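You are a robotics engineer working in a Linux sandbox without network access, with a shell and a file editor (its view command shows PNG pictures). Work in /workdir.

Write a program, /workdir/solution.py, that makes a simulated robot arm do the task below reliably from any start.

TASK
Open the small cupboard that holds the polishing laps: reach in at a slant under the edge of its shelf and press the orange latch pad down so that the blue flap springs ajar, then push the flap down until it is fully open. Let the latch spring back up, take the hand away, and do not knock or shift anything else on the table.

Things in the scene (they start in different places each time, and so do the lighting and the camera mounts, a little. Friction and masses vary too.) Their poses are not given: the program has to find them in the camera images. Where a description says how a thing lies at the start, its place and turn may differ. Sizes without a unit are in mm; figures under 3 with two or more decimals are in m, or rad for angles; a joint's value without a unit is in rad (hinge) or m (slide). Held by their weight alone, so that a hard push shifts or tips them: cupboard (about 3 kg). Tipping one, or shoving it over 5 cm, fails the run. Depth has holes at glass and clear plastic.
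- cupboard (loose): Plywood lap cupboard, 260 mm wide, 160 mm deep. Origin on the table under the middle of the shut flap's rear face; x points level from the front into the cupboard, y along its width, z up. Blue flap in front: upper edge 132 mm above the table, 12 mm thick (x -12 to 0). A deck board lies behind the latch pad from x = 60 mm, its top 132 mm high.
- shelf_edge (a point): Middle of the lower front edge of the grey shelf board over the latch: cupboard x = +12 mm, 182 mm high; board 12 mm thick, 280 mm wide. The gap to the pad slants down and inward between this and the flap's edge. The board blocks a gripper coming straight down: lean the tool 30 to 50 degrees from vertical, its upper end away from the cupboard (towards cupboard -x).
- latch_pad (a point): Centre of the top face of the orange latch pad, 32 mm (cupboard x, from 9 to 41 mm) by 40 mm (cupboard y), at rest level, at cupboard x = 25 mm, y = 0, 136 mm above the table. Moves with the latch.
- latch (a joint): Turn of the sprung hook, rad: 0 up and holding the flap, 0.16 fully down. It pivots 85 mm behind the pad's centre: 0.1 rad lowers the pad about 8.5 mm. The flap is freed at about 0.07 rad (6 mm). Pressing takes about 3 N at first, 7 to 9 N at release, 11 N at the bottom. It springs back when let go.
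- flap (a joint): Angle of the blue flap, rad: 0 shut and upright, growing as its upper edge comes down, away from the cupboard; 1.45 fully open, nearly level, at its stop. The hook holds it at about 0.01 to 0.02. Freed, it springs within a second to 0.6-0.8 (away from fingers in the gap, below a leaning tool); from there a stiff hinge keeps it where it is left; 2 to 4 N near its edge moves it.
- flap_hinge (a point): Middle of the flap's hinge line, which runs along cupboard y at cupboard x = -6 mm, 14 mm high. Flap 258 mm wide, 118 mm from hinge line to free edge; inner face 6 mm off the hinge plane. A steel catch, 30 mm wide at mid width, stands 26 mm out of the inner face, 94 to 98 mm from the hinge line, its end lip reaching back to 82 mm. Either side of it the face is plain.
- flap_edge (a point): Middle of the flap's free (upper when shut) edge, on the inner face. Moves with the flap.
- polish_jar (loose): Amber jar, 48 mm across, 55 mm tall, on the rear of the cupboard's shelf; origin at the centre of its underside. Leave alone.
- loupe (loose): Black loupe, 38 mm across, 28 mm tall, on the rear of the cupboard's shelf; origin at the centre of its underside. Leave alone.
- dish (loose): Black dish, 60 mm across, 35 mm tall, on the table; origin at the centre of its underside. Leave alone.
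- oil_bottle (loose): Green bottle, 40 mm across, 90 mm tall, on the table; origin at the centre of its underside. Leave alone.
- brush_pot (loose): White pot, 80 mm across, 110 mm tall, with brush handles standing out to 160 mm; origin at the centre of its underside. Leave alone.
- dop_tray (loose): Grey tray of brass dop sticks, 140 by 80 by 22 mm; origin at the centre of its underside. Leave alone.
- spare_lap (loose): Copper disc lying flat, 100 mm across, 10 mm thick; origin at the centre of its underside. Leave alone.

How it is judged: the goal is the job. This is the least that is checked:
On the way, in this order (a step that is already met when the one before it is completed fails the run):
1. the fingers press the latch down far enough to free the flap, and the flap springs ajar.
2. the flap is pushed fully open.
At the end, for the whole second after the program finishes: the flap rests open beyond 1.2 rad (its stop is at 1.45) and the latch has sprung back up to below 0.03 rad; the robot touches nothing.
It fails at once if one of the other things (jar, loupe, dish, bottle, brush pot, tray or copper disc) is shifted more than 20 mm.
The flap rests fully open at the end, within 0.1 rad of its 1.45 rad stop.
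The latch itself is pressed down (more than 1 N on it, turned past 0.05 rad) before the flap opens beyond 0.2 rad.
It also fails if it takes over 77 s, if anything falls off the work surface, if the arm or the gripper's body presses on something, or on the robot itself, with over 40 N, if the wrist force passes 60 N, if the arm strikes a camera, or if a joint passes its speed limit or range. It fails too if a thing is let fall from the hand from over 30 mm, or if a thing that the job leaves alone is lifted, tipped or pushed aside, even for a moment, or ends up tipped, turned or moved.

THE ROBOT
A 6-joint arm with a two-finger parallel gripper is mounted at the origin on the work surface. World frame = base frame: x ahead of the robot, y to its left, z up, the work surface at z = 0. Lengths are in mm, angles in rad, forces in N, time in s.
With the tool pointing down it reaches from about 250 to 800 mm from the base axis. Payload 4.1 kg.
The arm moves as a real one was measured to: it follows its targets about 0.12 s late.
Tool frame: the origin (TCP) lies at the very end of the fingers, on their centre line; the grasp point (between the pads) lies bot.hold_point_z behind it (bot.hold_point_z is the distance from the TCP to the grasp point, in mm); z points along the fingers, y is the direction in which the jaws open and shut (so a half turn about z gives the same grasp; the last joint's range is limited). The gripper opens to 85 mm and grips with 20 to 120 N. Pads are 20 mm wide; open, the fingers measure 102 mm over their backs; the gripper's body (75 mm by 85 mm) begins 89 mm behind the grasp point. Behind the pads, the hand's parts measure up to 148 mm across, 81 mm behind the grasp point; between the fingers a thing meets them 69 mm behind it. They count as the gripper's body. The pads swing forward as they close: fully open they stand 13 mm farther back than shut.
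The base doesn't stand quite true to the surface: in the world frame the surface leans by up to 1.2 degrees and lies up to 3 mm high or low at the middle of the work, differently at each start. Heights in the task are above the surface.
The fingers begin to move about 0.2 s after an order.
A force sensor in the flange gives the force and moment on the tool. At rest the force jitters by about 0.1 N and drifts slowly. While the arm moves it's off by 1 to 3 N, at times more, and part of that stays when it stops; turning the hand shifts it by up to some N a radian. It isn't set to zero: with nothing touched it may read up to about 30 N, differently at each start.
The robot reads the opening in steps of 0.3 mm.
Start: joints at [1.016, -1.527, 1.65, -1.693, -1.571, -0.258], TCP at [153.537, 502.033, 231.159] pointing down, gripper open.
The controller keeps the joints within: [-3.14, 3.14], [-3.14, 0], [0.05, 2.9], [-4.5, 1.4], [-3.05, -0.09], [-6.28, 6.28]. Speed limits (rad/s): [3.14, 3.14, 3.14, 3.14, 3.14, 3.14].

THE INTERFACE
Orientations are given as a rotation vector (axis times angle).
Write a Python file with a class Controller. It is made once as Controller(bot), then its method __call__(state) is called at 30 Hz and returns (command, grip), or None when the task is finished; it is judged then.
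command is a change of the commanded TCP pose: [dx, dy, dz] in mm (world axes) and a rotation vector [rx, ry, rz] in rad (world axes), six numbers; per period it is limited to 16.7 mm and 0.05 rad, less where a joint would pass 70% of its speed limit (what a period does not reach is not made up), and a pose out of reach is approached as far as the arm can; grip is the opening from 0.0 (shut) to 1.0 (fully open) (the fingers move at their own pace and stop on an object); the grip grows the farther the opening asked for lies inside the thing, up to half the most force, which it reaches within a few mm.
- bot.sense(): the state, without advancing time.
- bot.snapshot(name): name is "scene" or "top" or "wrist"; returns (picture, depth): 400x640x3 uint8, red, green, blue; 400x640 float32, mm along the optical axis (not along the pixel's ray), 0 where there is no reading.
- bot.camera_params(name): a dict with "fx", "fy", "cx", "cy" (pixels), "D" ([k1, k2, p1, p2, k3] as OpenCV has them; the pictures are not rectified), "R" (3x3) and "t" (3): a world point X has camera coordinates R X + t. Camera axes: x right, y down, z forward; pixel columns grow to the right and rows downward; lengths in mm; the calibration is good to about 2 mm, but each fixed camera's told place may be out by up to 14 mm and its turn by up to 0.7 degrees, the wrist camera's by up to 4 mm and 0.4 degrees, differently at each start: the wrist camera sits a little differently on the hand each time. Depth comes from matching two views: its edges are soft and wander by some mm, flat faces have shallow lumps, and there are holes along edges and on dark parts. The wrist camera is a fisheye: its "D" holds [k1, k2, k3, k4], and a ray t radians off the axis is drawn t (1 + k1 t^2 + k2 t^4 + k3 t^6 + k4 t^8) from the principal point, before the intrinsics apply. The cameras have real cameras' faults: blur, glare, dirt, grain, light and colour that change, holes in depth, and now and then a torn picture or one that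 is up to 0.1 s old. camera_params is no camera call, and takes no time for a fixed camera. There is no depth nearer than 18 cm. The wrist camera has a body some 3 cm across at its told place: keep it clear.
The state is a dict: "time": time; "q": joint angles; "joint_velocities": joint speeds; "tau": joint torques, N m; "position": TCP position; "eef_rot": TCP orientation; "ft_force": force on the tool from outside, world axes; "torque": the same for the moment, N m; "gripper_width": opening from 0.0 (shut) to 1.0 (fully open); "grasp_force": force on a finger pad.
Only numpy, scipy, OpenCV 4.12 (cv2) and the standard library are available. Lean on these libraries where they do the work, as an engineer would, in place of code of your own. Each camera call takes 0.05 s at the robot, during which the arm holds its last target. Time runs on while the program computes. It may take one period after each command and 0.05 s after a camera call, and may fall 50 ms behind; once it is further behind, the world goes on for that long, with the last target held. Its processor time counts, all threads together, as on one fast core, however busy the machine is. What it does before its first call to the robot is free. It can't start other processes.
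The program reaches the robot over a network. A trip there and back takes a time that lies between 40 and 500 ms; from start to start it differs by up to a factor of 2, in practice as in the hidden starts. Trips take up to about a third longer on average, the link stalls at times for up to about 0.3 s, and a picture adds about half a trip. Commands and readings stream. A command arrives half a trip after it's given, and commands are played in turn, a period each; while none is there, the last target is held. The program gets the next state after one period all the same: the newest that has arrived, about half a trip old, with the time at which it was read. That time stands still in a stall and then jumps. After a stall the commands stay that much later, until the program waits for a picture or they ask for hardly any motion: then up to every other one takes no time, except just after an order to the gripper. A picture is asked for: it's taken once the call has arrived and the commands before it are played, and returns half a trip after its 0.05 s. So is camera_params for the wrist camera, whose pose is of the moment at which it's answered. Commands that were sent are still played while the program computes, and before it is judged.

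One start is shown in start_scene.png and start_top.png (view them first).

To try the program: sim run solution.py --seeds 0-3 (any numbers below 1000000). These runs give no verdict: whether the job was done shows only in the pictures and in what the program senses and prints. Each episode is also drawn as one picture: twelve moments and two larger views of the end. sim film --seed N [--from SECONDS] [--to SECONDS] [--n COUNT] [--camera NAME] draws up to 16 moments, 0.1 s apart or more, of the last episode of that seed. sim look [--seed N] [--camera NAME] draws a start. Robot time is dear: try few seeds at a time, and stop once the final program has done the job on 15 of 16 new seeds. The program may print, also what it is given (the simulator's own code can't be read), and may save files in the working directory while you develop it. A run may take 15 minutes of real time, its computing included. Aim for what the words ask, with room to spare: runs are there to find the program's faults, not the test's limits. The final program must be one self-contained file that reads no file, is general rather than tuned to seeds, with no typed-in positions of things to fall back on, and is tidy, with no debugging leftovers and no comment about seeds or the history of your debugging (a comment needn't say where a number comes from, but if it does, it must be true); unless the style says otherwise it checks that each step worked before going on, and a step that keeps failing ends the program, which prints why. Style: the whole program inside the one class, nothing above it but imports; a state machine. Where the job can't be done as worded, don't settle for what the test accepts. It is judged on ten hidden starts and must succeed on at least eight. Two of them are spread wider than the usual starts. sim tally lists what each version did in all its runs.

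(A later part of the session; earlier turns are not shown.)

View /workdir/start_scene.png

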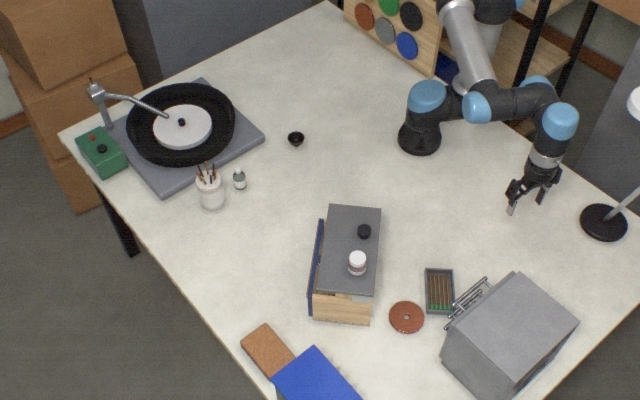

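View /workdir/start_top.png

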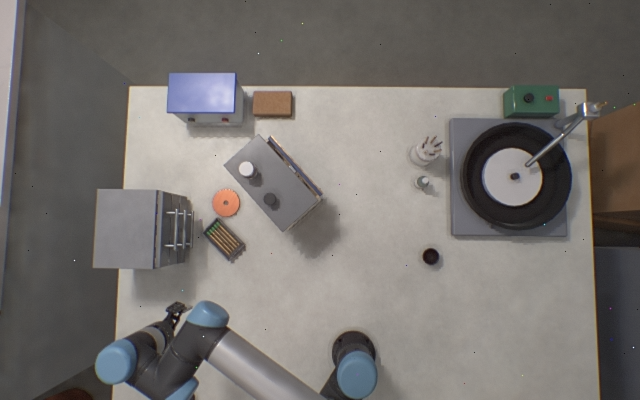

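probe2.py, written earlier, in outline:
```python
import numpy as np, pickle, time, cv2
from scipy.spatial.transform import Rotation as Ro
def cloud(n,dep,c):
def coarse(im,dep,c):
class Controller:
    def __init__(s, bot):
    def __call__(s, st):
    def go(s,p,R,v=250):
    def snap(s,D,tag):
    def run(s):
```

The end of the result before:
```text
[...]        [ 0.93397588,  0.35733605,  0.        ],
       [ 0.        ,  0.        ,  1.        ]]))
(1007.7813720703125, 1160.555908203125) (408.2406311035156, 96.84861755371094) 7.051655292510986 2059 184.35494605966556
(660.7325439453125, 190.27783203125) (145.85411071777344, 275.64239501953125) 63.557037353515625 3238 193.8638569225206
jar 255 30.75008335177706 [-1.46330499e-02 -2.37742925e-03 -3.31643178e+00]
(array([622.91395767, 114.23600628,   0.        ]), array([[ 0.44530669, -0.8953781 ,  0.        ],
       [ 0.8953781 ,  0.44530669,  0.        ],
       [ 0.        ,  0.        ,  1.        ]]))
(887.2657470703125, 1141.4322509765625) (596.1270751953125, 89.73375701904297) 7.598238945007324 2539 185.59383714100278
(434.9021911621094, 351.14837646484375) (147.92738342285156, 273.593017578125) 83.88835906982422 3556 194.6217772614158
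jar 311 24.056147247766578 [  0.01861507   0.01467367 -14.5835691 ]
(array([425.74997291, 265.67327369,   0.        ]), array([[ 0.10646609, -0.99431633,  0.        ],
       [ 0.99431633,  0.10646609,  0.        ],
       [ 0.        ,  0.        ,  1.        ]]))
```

```bash
cd /workdir; for s in 0 4 7; do sim run probe2.py --seeds $s; done; cat > an1.py <<'E'
import pickle,glob,numpy as np,cv2
rows=[]
for f in sorted(glob.glob('data/q_*')):
    d=pickle.load(open(f,'rb'))
    rows.append(np.hstack([d[k][0][0][...,::-1] for k in 'abc']))
cv2.imwrite('m.png',np.vstack(rows))
E
python3 an1.py
```

View /workdir/m.png

```text
seed 0: ran (15.86 s)
  peaks (forces smoothed over 0.04 s; joint_speed as a share of its limit): {'wrist_N': 2.25, 'joint_speed': 0.41}
  printed:
    (549.9783325195312, 156.79798889160156) (145.1217498779297, 276.8509216308594) 69.06331634521484 3615 193.31274036168907
    jar 315 32.839394736632016 [-2.55218382e-03  1.36645542e-02  7.37368530e+00]
    [519.76168339  77.82017121   0.        ] [0.35733605 0.93397588 0.        ]
    up 2.5917 [-0.0003656  -0.00058981  0.00112194] [-6.22120574e-10 -1.08729725e-09 -1.19999999e-05] [ 1.02 -1.52  1.34 -1.39 -1.57 -0.26] 0.0
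    a 7.6667 [0.00027459 0.00291737 0.00422417] [ 3.68331785e-06 -8.08003738e-06 -4.28075196e-06] [-0.78 -1.57  2.04 -1.63 -0.84 -2.15] 0.0
    a2 9.4417 [2.49136205e-04 2.94278996e-03 3.06475627e-05] [ 1.21619755e-05  4.11862507e-07 -4.28080185e-06] [-0.78 -1.57  2.04 -1.63 -0.84 -2.15] 0.0
    b 11.7083 [ 0.00218938 -0.00333909  0.00398992] [ 2.83597818e-06 -1.03313683e-05 -1.13359468e-05] [-0.72 -1.63  1.96 -1.54 -0.82 -2.07] 0.0
    c 14.4333 [-0.00094559 -0.00220867  0.00515   ] [ 7.83614955e-07 -9.44013715e-06 -1.34154198e-05] [-0.43 -1.64  1.91 -1.83 -1.36 -1.64] 0.0
seed 0 drawn, picture: /workdir/pics/film_4_0.png
1 run
seed 4: ran (14.74 s)
  peaks (forces smoothed over 0.04 s; joint_speed as a share of its limit): {'wrist_N': 3.32, 'joint_speed': 0.39}
  printed:
    (1007.7813720703125, 1160.555908203125) (408.2406311035156, 96.84861755371094) 7.051655292510986 2059 184.35494605966556
    (660.7325439453125, 190.27783203125) (145.85411071777344, 275.64239501953125) 63.557037353515625 3238 193.8638569225206
    jar 255 30.75008335177706 [-1.46330499e-02 -2.37742925e-03 -3.31643178e+00]
    [622.91395767 114.23600628   0.        ] [0.44530669 0.8953781  0.        ]
    up 2.3167 [-0.00638999  0.00125262  0.00112194] [-4.29188206e-16 -3.77549690e-16  1.20000000e-05] [ 1.02 -1.52  1.34 -1.39 -1.57 -0.26] 0.0
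    a 7.225 [0.00034428 0.00055123 0.00238762] [ 8.28245200e-06 -1.22655980e-05 -6.79076591e-07] [-0.6  -1.44  1.97 -1.96 -0.76 -1.77] 0.0
    a2 8.7833 [0.00034428 0.00055123 0.00238762] [ 8.28245200e-06 -1.22655980e-05 -6.79076591e-07] [-0.6  -1.44  1.97 -1.96 -0.76 -1.77] 0.0
    b 10.8333 [-0.00239864  0.00280138 -0.00319117] [ 1.05484325e-05 -3.75567307e-06  1.58067830e-06] [-0.54 -1.48  1.88 -1.89 -0.75 -1.69] 0.0
    c 13.35 [-8.74809912e-04  8.94297796e-04 -5.02313333e-05] [ 8.47174620e-06 -7.25844951e-06  5.67365498e-06] [-0.29 -1.43  1.7  -1.88 -1.36 -1.39] 0.0
seed 4 drawn, picture: /workdir/pics/film_5_4.png
1 run
seed 7: ran (13.99 s)
  peaks (forces smoothed over 0.04 s; joint_speed as a share of its limit): {'wrist_N': 2.27, 'joint_speed': 0.46}
  printed:
    (887.2657470703125, 1141.4322509765625) (596.1270751953125, 89.73375701904297) 7.598238945007324 2539 185.59383714100278
    (434.9021911621094, 351.14837646484375) (147.92738342285156, 273.593017578125) 83.88835906982422 3556 194.6217772614158
    jar 311 24.056147247766578 [  0.01861507   0.01467367 -14.5835691 ]
    [425.74997291 265.67327369   0.        ] [0.10646609 0.99431633 0.        ]
    up 2.3667 [-0.0003656  -0.00058981  0.00112194] [ 1.63307952e-17 -2.20770667e-17  5.76544887e-22] [ 1.02 -1.52  1.34 -1.39 -1.57 -0.26] 0.0
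    a 6.3917 [-0.00490154  0.0027296  -0.00078279] [1.22580657e-05 3.95180896e-06 5.45636837e-06] [-0.47 -1.74  2.21 -1.67 -0.82 -2.08] 0.0
    a2 7.9333 [-0.00226856  0.00139789 -0.00061874] [ 6.84198240e-06 -6.75641412e-06  5.45642330e-06] [-0.47 -1.74  2.21 -1.67 -0.82 -2.08] 0.0
    b 10.075 [ 0.00236591 -0.00103577  0.003093  ] [ 3.56492737e-06 -1.72137085e-05  2.81813788e-06] [-0.39 -1.8   2.12 -1.6  -0.79 -1.98] 0.0
    c 12.6 [-0.00656969  0.00356951 -0.00074084] [9.18001051e-06 7.10822732e-06 8.62323894e-06] [-0.05 -1.75  2.01 -1.84 -1.36 -1.52] 0.0
seed 7 drawn, picture: /workdir/pics/film_6_7.png
1 run
```

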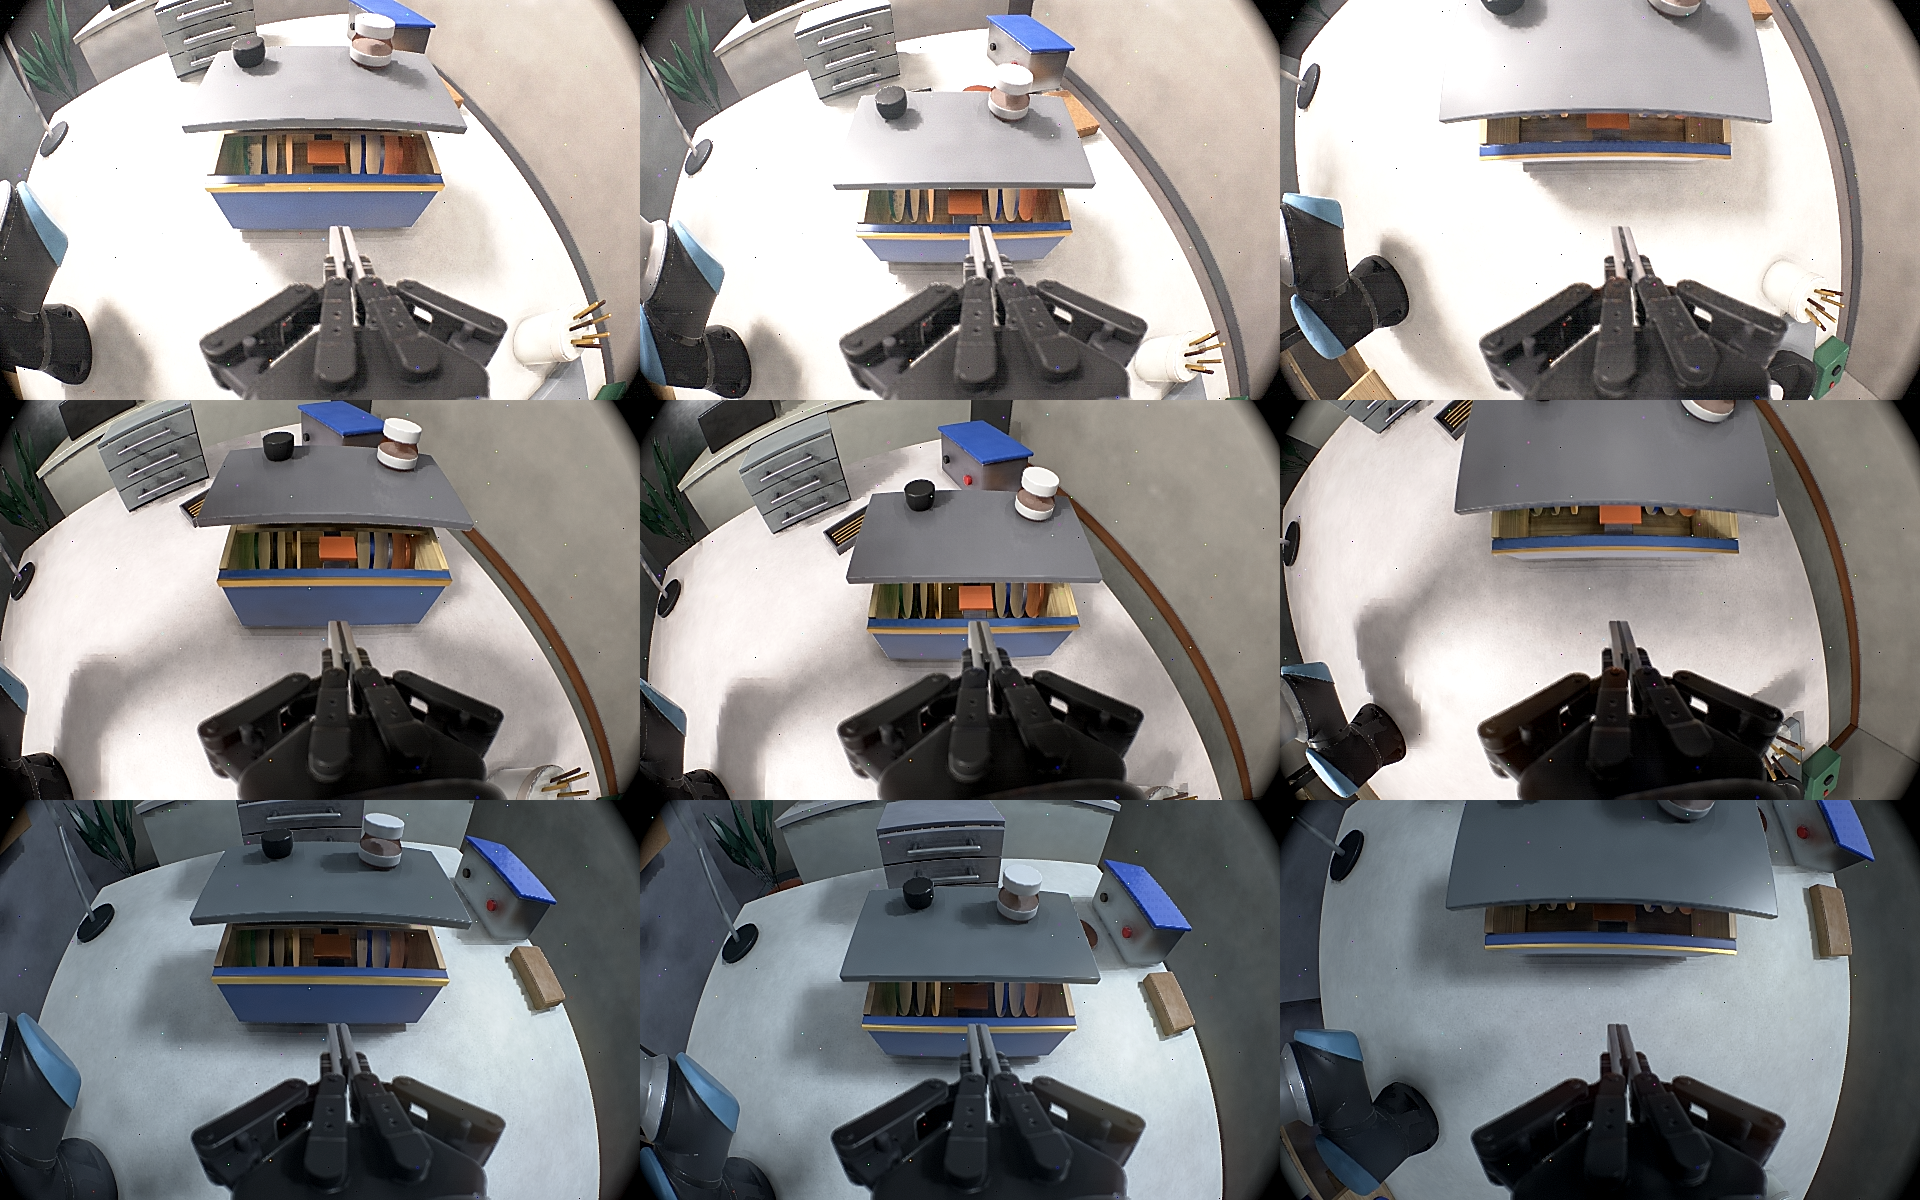

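```bash
cd /workdir; cat > an2.py <<'E'
import pickle,glob,numpy as np,cv2
from probe2 import *
np.set_printoptions(precision=3,suppress=True)
rows=[]
def plane(P,ax):
    o=[i for i in range(3) if i!=ax]
    A=np.c_[P[:,o],np.ones(len(P))]; k=np.ones(len(P),bool)
    for th in(8,4,3,3):
        w=np.linalg.lstsq(A[k],P[k,ax],rcond=None)[0]; k=abs(A@w-P[:,ax])<th
    return w,np.std((A@w-P[:,ax])[k]),k.sum()
for f in sorted(glob.glob('data/q_*')):
    d=pickle.load(open(f,'rb')); print(f)
    for k in ['a','a2','b','c']:
        (im,dep),c,st=d[k]
        X=(cloud('wrist',dep,c)-d['o'])@d['C']; ok=dep>0; x,y,z=X.transpose(2,0,1)
        print(k,'table',plane(X[ok&(abs(z)<15)&(abs(x+50)<200)&(abs(y)<280)],2))
        w=plane(X[ok&(abs(z-194)<12)&(abs(x-80)<55)&(abs(y)<120)],2); print('  shelf',w, w[0]@[80,0,1])
        if k!='c':
            w=plane(X[ok&(abs(z-70)<40)&(abs(x+12)<25)&(abs(y)<110)],0); print('  flap',w,w[0]@[0,70,1])
        if k=='a':
            def scat(m,a,b):
                I=np.full((600,640,3),255,'u1')
                for g in range(-100,300,20): cv2.line(I,(0,560-2*g),(640,560-2*g),(220,220,220)); 
                for g in range(-160,170,20): cv2.line(I,(320+2*g,0),(320+2*g,600),(220,220,220) if g else (0,0,0))
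                u=(320+2*a[m]).astype(int); v=(560-2*b[m]).astype(int); g=(u>=0)&(u<639)&(v>=0)&(v<599)
                for du in(0,1):
                  for dv in (0,1): I[v[g]+dv,u[g]+du]=im[m][g][:,::-1]*.8
                return I
            rows.append(np.hstack([scat(ok&(abs(y)<15),x,z),scat(ok&(z>115)&(z<205),y,x+60),cv2.resize(im[100:280,240:432,::-1],(640,600),interpolation=cv2.INTER_CUBIC)]))
cv2.imwrite('m.png',np.vstack(rows))
E
python3 an2.py
```

View /workdir/m.png

```text
data/q_1799216571731.pkl
a table (array([0.009, 0.008, 0.234]), np.float64(0.9150917344191855), np.int64(33082))
  shelf (array([  0.009,   0.008, 194.42 ]), np.float64(0.5791300053490707), np.int64(10263)) 195.1435139030654
  flap (array([ -0.016,  -0.024, -17.376]), np.float64(0.6048139505709843), np.int64(5436)) -19.09029335458397
a2 table (array([0.009, 0.008, 0.233]), np.float64(0.9258436624266349), np.int64(33107))
  shelf (array([  0.01 ,   0.009, 194.362]), np.float64(0.562135375687595), np.int64(10274)) 195.13535833279172
  flap (array([ -0.016,  -0.021, -17.615]), np.float64(0.650078062239104), np.int64(5449)) -19.10413608634405
b table (array([0.009, 0.008, 0.197]), np.float64(1.0279002557604244), np.int64(19975))
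  shelf (array([  0.01 ,   0.008, 194.422]), np.float64(0.6227458472048168), np.int64(12133)) 195.21808624555368
  flap (array([ -0.014,  -0.027, -17.18 ]), np.float64(0.6749026049600028), np.int64(2345)) -19.051905551565596
c table (array([0.009, 0.011, 0.93 ]), np.float64(0.8081707229472684), np.int64(42495))
  shelf (array([ -0.044,   0.003, 195.579]), np.float64(0.3662888621493701), np.int64(817)) 192.07571633780236
data/q_1799216617545.pkl
a table (array([-0.009,  0.008, -2.933]), np.float64(0.9110261344527226), np.int64(31805))
  shelf (array([ -0.007,   0.008, 192.082]), np.float64(0.5809618332516232), np.int64(10381)) 191.52108675825792
  flap (array([ -0.015,  -0.003, -11.627]), np.float64(0.6582751440230923), np.int64(5712)) -11.817519053642572
a2 table (array([-0.01 ,  0.008, -2.992]), np.float64(0.9074880247992465), np.int64(31789))
  shelf (array([ -0.006,   0.009, 192.031]), np.float64(0.5645771793067846), np.int64(10397)) 191.5299304185826
  flap (array([ -0.016,  -0.002, -11.572]), np.float64(0.6526985969491784), np.int64(5735)) -11.731870058220364
b table (array([-0.009,  0.009, -3.203]), np.float64(1.0095487598568107), np.int64(19057))
  shelf (array([ -0.01 ,   0.009, 192.   ]), np.float64(0.639271869954583), np.int64(12300)) 191.23572960694523
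  flap (array([ -0.012,  -0.   , -11.976]), np.float64(0.6298016339125806), np.int64(2552)) -12.006353556054048
c table (array([-0.01 ,  0.01 , -5.219]), np.float64(0.8139344131457774), np.int64(42193))
  shelf (array([ -0.012,   0.01 , 190.078]), np.float64(0.6507098595873968), np.int64(21508)) 189.10118188831308
data/q_1799216657205.pkl
a table (array([ 0.014, -0.01 ,  3.961]), np.float64(0.9083030190229411), np.int64(33620))
  shelf (array([  0.015,  -0.01 , 196.932]), np.float64(0.5669716958194478), np.int64(10412)) 198.14311594802936
  flap (array([  0.013,  -0.026, -10.343]), np.float64(0.6624856321771212), np.int64(5528)) -12.155132467051663
a2 table (array([ 0.013, -0.01 ,  3.948]), np.float64(0.9115920408402373), np.int64(33615))
  shelf (array([  0.015,  -0.011, 196.954]), np.float64(0.5736133237283814), np.int64(10383)) 198.13120545228173
  flap (array([  0.011,  -0.024, -10.376]), np.float64(0.694831394973878), np.int64(5523)) -12.070408166496394
b table (array([ 0.014, -0.01 ,  4.417]), np.float64(1.001077520964888), np.int64(20225))
  shelf (array([  0.014,  -0.01 , 197.466]), np.float64(0.6367019705376242), np.int64(12414)) 198.57084860091462
  flap (array([  0.015,  -0.028, -10.319]), np.float64(0.6633730875040572), np.int64(2452)) -12.265307075135484
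c table (array([ 0.014, -0.009,  3.795]), np.float64(0.8055860383013749), np.int64(44483))
  shelf (array([13.307, -2.022,  0.932]), np.float64(2.2737367544323206e-13), np.int64(2)) 1065.5241835289185
```

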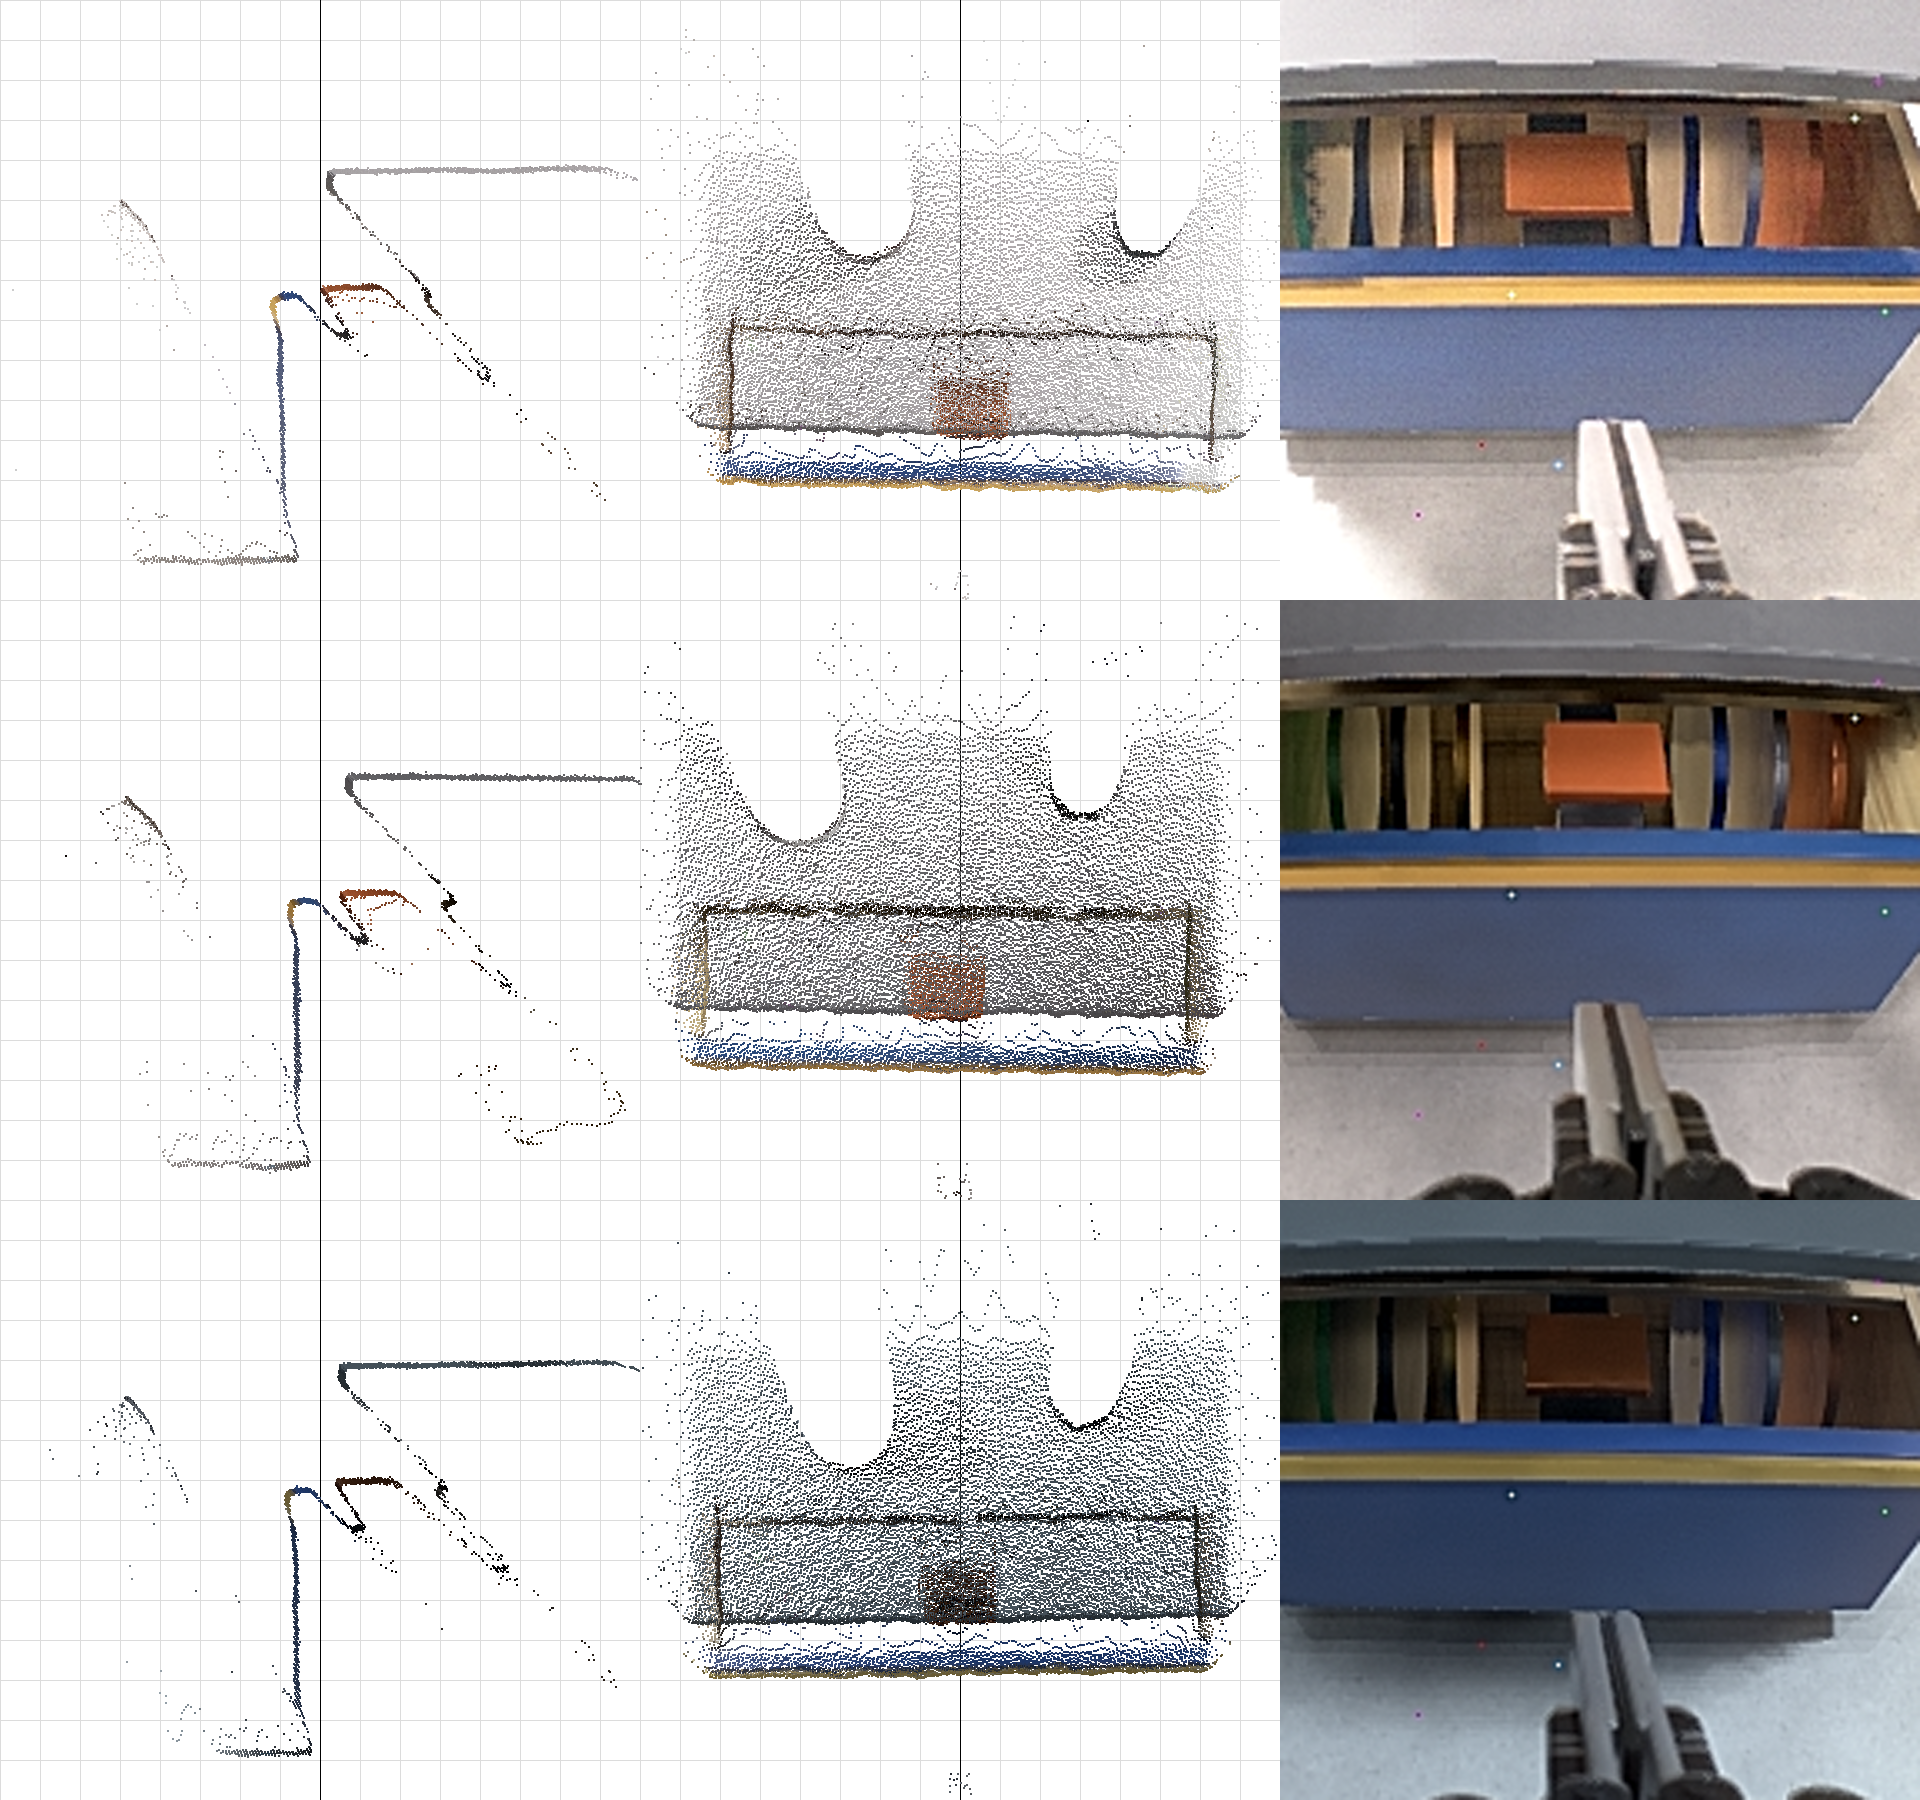

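```bash
cd /workdir; for s in $(seq 100 129); do sim look --seed $s --camera top | cut -d' ' -f2; done > looks.txt; python3 -c "
import cv2,numpy as np
im=[cv2.imread(f.strip())[60:330,140:490] for f in open('looks.txt')]
cv2.imwrite('m.png',np.vstack([np.hstack(im[i:i+5]) for i in range(0,30,5)]))"
cat > ik.py <<'E'
import numpy as np
from scipy.spatial.transform import Rotation as Ro
from scipy.optimize import least_squares
def fk(q,all=False):
    a=[0,-425,-392.2,0,0,0];dd=[162.5,0,0,133.3,99.7,99.6+208.4];al=[np.pi/2,0,0,np.pi/2,-np.pi/2,0]
    T=np.diag([-1.,-1,1,1]);L=[]
    for i in range(6):
        c,s=np.cos(q[i]),np.sin(q[i]);ca,sa=np.cos(al[i]),np.sin(al[i])
        T=T@np.array([[c,-s*ca,s*sa,a[i]*c],[s,c*ca,-c*sa,a[i]*s],[0,sa,ca,dd[i]],[0,0,0,1]]);L.append(T)
    T=T@np.array([[0,1,0,0],[-1,0,0,0],[0,0,1,0],[0,0,0,1.]])
    return L if all else T
def ik(p,R,q0):
    f=lambda q:(lambda T:np.r_[T[:3,3]-p,300*Ro.from_matrix(T[:3,:3]@R.T).as_rotvec()])(fk(q))
    r=least_squares(f,q0,bounds=([-3.14,-3.14,.05,-4.5,-3.05,-6.28],[3.14,0,2.9,1.4,-.09,6.28]));return r.x,np.linalg.norm(r.fun)
if __name__=='__main__':
  print(fk([1.016,-1.527,1.65,-1.693,-1.571,-.258]).round(2))
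  for o in[(380,0),(380,300),(520,-80),(520,100),(600,250),(660,-50),(660,150)]:
    for yaw in(-55,-40,0,40,55):
        a=np.radians(90-yaw);C=Ro.from_euler('z',a).as_matrix();s=''
        for P,l in(((-90,0,160),48),((-110,0,350),20),((25,0,133),48)):
            l=np.radians(l);R=C@np.array([[np.cos(l),0,np.sin(l)],[0,-1,0],[np.sin(l),0,-np.cos(l)]])
            q,e=ik(np.r_[o,0]+C@P,R,[-.3,-1.5,1.8,-1.7,-1,-1.7]);s+=f' {q.round(1)} {e:.0f} |'
        print(o,yaw,s)
E
python3 ik.py
cat > an3.py <<'E'
import pickle,glob,numpy as np
from probe2 import *
for f in sorted(glob.glob('data/q_*')):
    d=pickle.load(open(f,'rb'))
    for k in ['up','a','a2','b','c']:
        (im,dep),c,st=d[k]
        X=(cloud('wrist',dep,c)-st['position'])@Ro.from_rotvec(st['eef_rot']).as_matrix()
        P=X[(dep>0)&(abs(X[...,1])<12)&(abs(X[...,2]+11)<7)&(abs(X[...,0]-8)<12)]
        print(k,len(P),np.percentile(P[:,0],[50,75,90]).round(1),np.median(P[:,1]).round(1))
E
python3 an3.py
```

View /workdir/m.png

```text
[[ 2.9000e-01  9.6000e-01 -0.0000e+00  1.5398e+02]
 [ 9.6000e-01 -2.9000e-01 -0.0000e+00  5.0139e+02]
 [-0.0000e+00 -0.0000e+00 -1.0000e+00  2.3089e+02]
 [ 0.0000e+00  0.0000e+00  0.0000e+00  1.0000e+00]]
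(380, 0) -55  [-0.5 -1.1  1.3 -1.  -1.5 -3.1] 0 | [-0.5 -1.4  1.1 -1.  -1.5 -3. ] 0 | [-0.5 -1.3  1.7 -1.2 -1.5 -3. ] 0 |
(380, 0) -40  [-0.6 -1.1  1.4 -1.  -1.4 -3. ] 0 | [-0.6 -1.5  1.2 -1.  -1.5 -2.8] 0 | [-0.5 -1.3  1.8 -1.2 -1.3 -2.9] 0 |
(380, 0) 0  [-1.  -1.5  1.9 -1.2 -1.1 -2.7] 0 | [-0.8 -1.7  1.5 -1.1 -1.3 -2.4] 0 | [-0.8 -1.6  2.1 -1.4 -1.  -2.6] 0 |
(380, 0) 40  [-1.4 -2.   2.3 -1.3 -1.  -2.5] 0 | [-1.1 -2.1  1.8 -1.1 -1.2 -2. ] 0 | [-1.  -2.   2.5 -1.7 -0.8 -2. ] 0 |
(380, 0) 55  [-1.7 -2.4  2.5 -1.1 -1.  -2.5] 0 | [-1.1 -2.2  1.8 -1.1 -1.2 -1.8] 0 | [-1.1 -2.2  2.6 -1.8 -0.7 -1.8] 0 |
(380, 300) -55  [-0.  -1.1  1.4 -1.1 -1.1 -2.7] 0 | [ 0.1 -1.4  1.1 -1.1 -1.4 -2.5] 0 | [ 0.1 -1.3  1.7 -1.3 -1.1 -2.6] 0 |
(380, 300) -40  [-0.1 -1.3  1.6 -1.2 -1.  -2.6] 0 | [ 0.  -1.5  1.3 -1.1 -1.3 -2.3] 0 | [ 0.  -1.4  1.9 -1.4 -1.  -2.4] 0 |
(380, 300) 0  [-0.4 -1.8  2.2 -1.6 -0.8 -2.1] 0 | [-0.1 -1.9  1.7 -1.3 -1.2 -1.7] 0 | [-0.1 -1.7  2.3 -2.1 -0.7 -1.7] 0 |
(380, 300) 40  [-0.5 -2.6  2.7 -1.9 -0.8 -1.3] 0 | [ 0.  -2.2  1.9 -1.5 -1.3 -0.8] 0 | [ 0.  -1.8  2.6 -3.1 -1.  -0.6] 0 |
(380, 300) 55  [-0.1 -2.6  2.8 -2.5 -1.  -0.6] 0 | [ 0.2 -2.2  1.9 -1.6 -1.4 -0.4] 0 | [ 0.2 -1.7  2.6 -3.3 -1.3 -0.3] 0 |
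(520, -80) -55  [-0.5 -0.6  0.5 -0.6 -1.5 -3.1] 0 | [-0.5 -0.9  0.4 -0.7 -1.5 -3. ] 0 | [-0.5 -0.9  1.2 -1.  -1.5 -3. ] 0 |
(520, -80) -40  [-0.6 -0.7  0.7 -0.8 -1.4 -2.9] 0 | [-0.5 -1.   0.6 -0.8 -1.5 -2.8] 0 | [-0.5 -1.   1.3 -1.  -1.3 -2.9] 0 |
(520, -80) 0  [-0.9 -1.1  1.4 -1.2 -1.1 -2.6] 0 | [-0.7 -1.3  1.1 -1.1 -1.3 -2.3] 0 | [-0.7 -1.2  1.7 -1.4 -1.  -2.5] 0 |
(520, -80) 40  [-1.1 -1.6  2.1 -1.6 -0.8 -2.1] 0 | [-0.9 -1.7  1.5 -1.4 -1.2 -1.8] 0 | [-0.8 -1.5  2.2 -2.  -0.7 -1.8] 0 |
(520, -80) 55  [-1.2 -1.8  2.3 -1.9 -0.8 -1.9] 0 | [-0.9 -1.8  1.7 -1.4 -1.2 -1.5] 0 | [-0.8 -1.6  2.3 -2.4 -0.7 -1.4] 0 |
(520, 100) -55  [-0.3 -0.7  0.8 -0.8 -1.3 -2.9] 0 | [-0.2 -1.   0.6 -0.9 -1.4 -2.8] 0 | [-0.2 -1.   1.3 -1.1 -1.3 -2.9] 0 |
(520, 100) -40  [-0.4 -0.9  1.  -0.9 -1.2 -2.8] 0 | [-0.3 -1.1  0.8 -1.  -1.4 -2.6] 0 | [-0.3 -1.1  1.4 -1.2 -1.2 -2.7] 0 |
(520, 100) 0  [-0.6 -1.3  1.7 -1.4 -0.9 -2.4] 0 | [-0.5 -1.5  1.3 -1.2 -1.3 -2.1] 0 | [-0.5 -1.4  1.9 -1.6 -0.8 -2.2] 0 |
(520, 100) 40  [-0.8 -1.9  2.4 -1.9 -0.7 -1.8] 0 | [-0.5 -1.9  1.7 -1.5 -1.2 -1.4] 0 | [-0.5 -1.6  2.4 -2.6 -0.8 -1.3] 0 |
(520, 100) 55  [-0.8 -2.1  2.6 -2.2 -0.7 -1.4] 0 | [-0.5 -2.   1.8 -1.6 -1.3 -1.1] 0 | [-0.4 -1.6  2.5 -2.9 -0.9 -0.9] 0 |
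(600, 250) -55  [-0.1 -0.4  0.1 -0.5 -1.2 -2.8] 8 | [-0.  -0.7  0.1 -0.7 -1.4 -2.6] 22 | [-0.  -0.8  0.9 -1.  -1.1 -2.7] 0 |
(600, 250) -40  [-0.2 -0.7  0.7 -0.9 -1.1 -2.6] 0 | [-0.1 -0.8  0.3 -0.8 -1.3 -2.4] 0 | [-0.1 -0.9  1.1 -1.2 -1.  -2.5] 0 |
(600, 250) 0  [-0.3 -1.2  1.7 -1.6 -0.8 -2.1] 0 | [-0.2 -1.3  1.2 -1.3 -1.2 -1.7] 0 | [-0.1 -1.2  1.7 -2.  -0.7 -1.8] 0 |
(600, 250) 40  [-0.3 -1.6  2.3 -2.7 -0.8 -1. ] 0 | [-0.1 -1.7  1.6 -1.7 -1.3 -0.9] 0 | [-0.1 -1.3  2.1 -3.  -0.9 -0.8] 0 |
(600, 250) 55  [-0.2 -1.7  2.4 -3.  -1.  -0.6] 0 | [-0.  -1.7  1.7 -1.8 -1.4 -0.6] 0 | [-0.  -1.3  2.2 -3.2 -1.1 -0.4] 0 |
(660, -50) -55  [-0.4 -0.4  0.1 -0.6 -1.4 -3. ] 76 | [-0.4 -0.7  0.1 -0.8 -1.5 -2.9] 65 | [-0.4 -0.5  0.3 -0.6 -1.4 -3. ] 0 |
(660, -50) -40  [-0.5 -0.4  0.1 -0.6 -1.2 -2.9] 46 | [-0.4 -0.7  0.1 -0.7 -1.4 -2.7] 47 | [-0.4 -0.6  0.6 -0.8 -1.2 -2.8] 0 |
(660, -50) 0  [-0.7 -0.9  1.  -1.1 -1.  -2.5] 0 | [-0.6 -1.   0.6 -1.  -1.3 -2.2] 0 | [-0.6 -1.   1.3 -1.4 -0.9 -2.3] 0 |
(660, -50) 40  [-0.8 -1.4  1.9 -2.  -0.7 -1.8] 0 | [-0.6 -1.4  1.3 -1.5 -1.2 -1.5] 0 | [-0.6 -1.2  1.9 -2.3 -0.7 -1.4] 0 |
(660, -50) 55  [-0.8 -1.5  2.1 -2.4 -0.7 -1.4] 0 | [-0.6 -1.6  1.5 -1.6 -1.2 -1.2] 0 | [-0.6 -1.3  2.  -2.7 -0.8 -1. ] 0 |
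(660, 150) -55  [-0.2 -0.4  0.1 -0.6 -1.2 -2.8] 51 | [-0.1 -0.7  0.1 -0.8 -1.4 -2.7] 53 | [-0.1 -0.6  0.6 -0.8 -1.2 -2.8] 0 |
(660, 150) -40  [-0.3 -0.4  0.1 -0.5 -1.1 -2.7] 10 | [-0.2 -0.7  0.1 -0.7 -1.3 -2.5] 28 | [-0.2 -0.7  0.9 -1.  -1.1 -2.6] 0 |
(660, 150) 0  [-0.4 -1.1  1.4 -1.4 -0.8 -2.2] 0 | [-0.3 -1.2  0.9 -1.2 -1.2 -1.9] 0 | [-0.3 -1.1  1.5 -1.7 -0.8 -2. ] 0 |
(660, 150) 40  [-0.5 -1.5  2.1 -2.5 -0.8 -1.3] 0 | [-0.3 -1.5  1.4 -1.6 -1.3 -1.1] 0 | [-0.3 -1.2  2.  -2.8 -0.8 -1. ] 0 |
(660, 150) 55  [-0.4 -1.6  2.3 -2.8 -0.9 -0.8] 0 | [-0.2 -1.6  1.5 -1.7 -1.3 -0.8] 0 | [-0.2 -1.3  2.1 -3.  -1.  -0.6] 0 |
up 133 [7.5 7.8 8. ] 1.1
a 132 [7.3 7.6 7.8] 1.6
a2 145 [7.2 7.5 7.7] 0.9
b 151 [7.4 7.7 8.1] 1.7
c 141 [7.3 7.6 7.8] 1.2
up 142 [10.8 11.  11.3] 0.3
a 127 [10.7 11.  11.2] -0.3
a2 128 [10.4 10.9 11.1] -0.0
b 131 [10.8 11.1 11.3] 0.0
c 132 [10.7 10.9 11.1] -0.0
up 117 [10.7 11.  11.2] -1.1
a 106 [10.6 11.  11.3] -0.2
a2 115 [10.9 11.2 11.5] -1.3
b 118 [10.8 11.  11.2] -0.8
c 126 [10.6 10.8 11.1] -0.7
```

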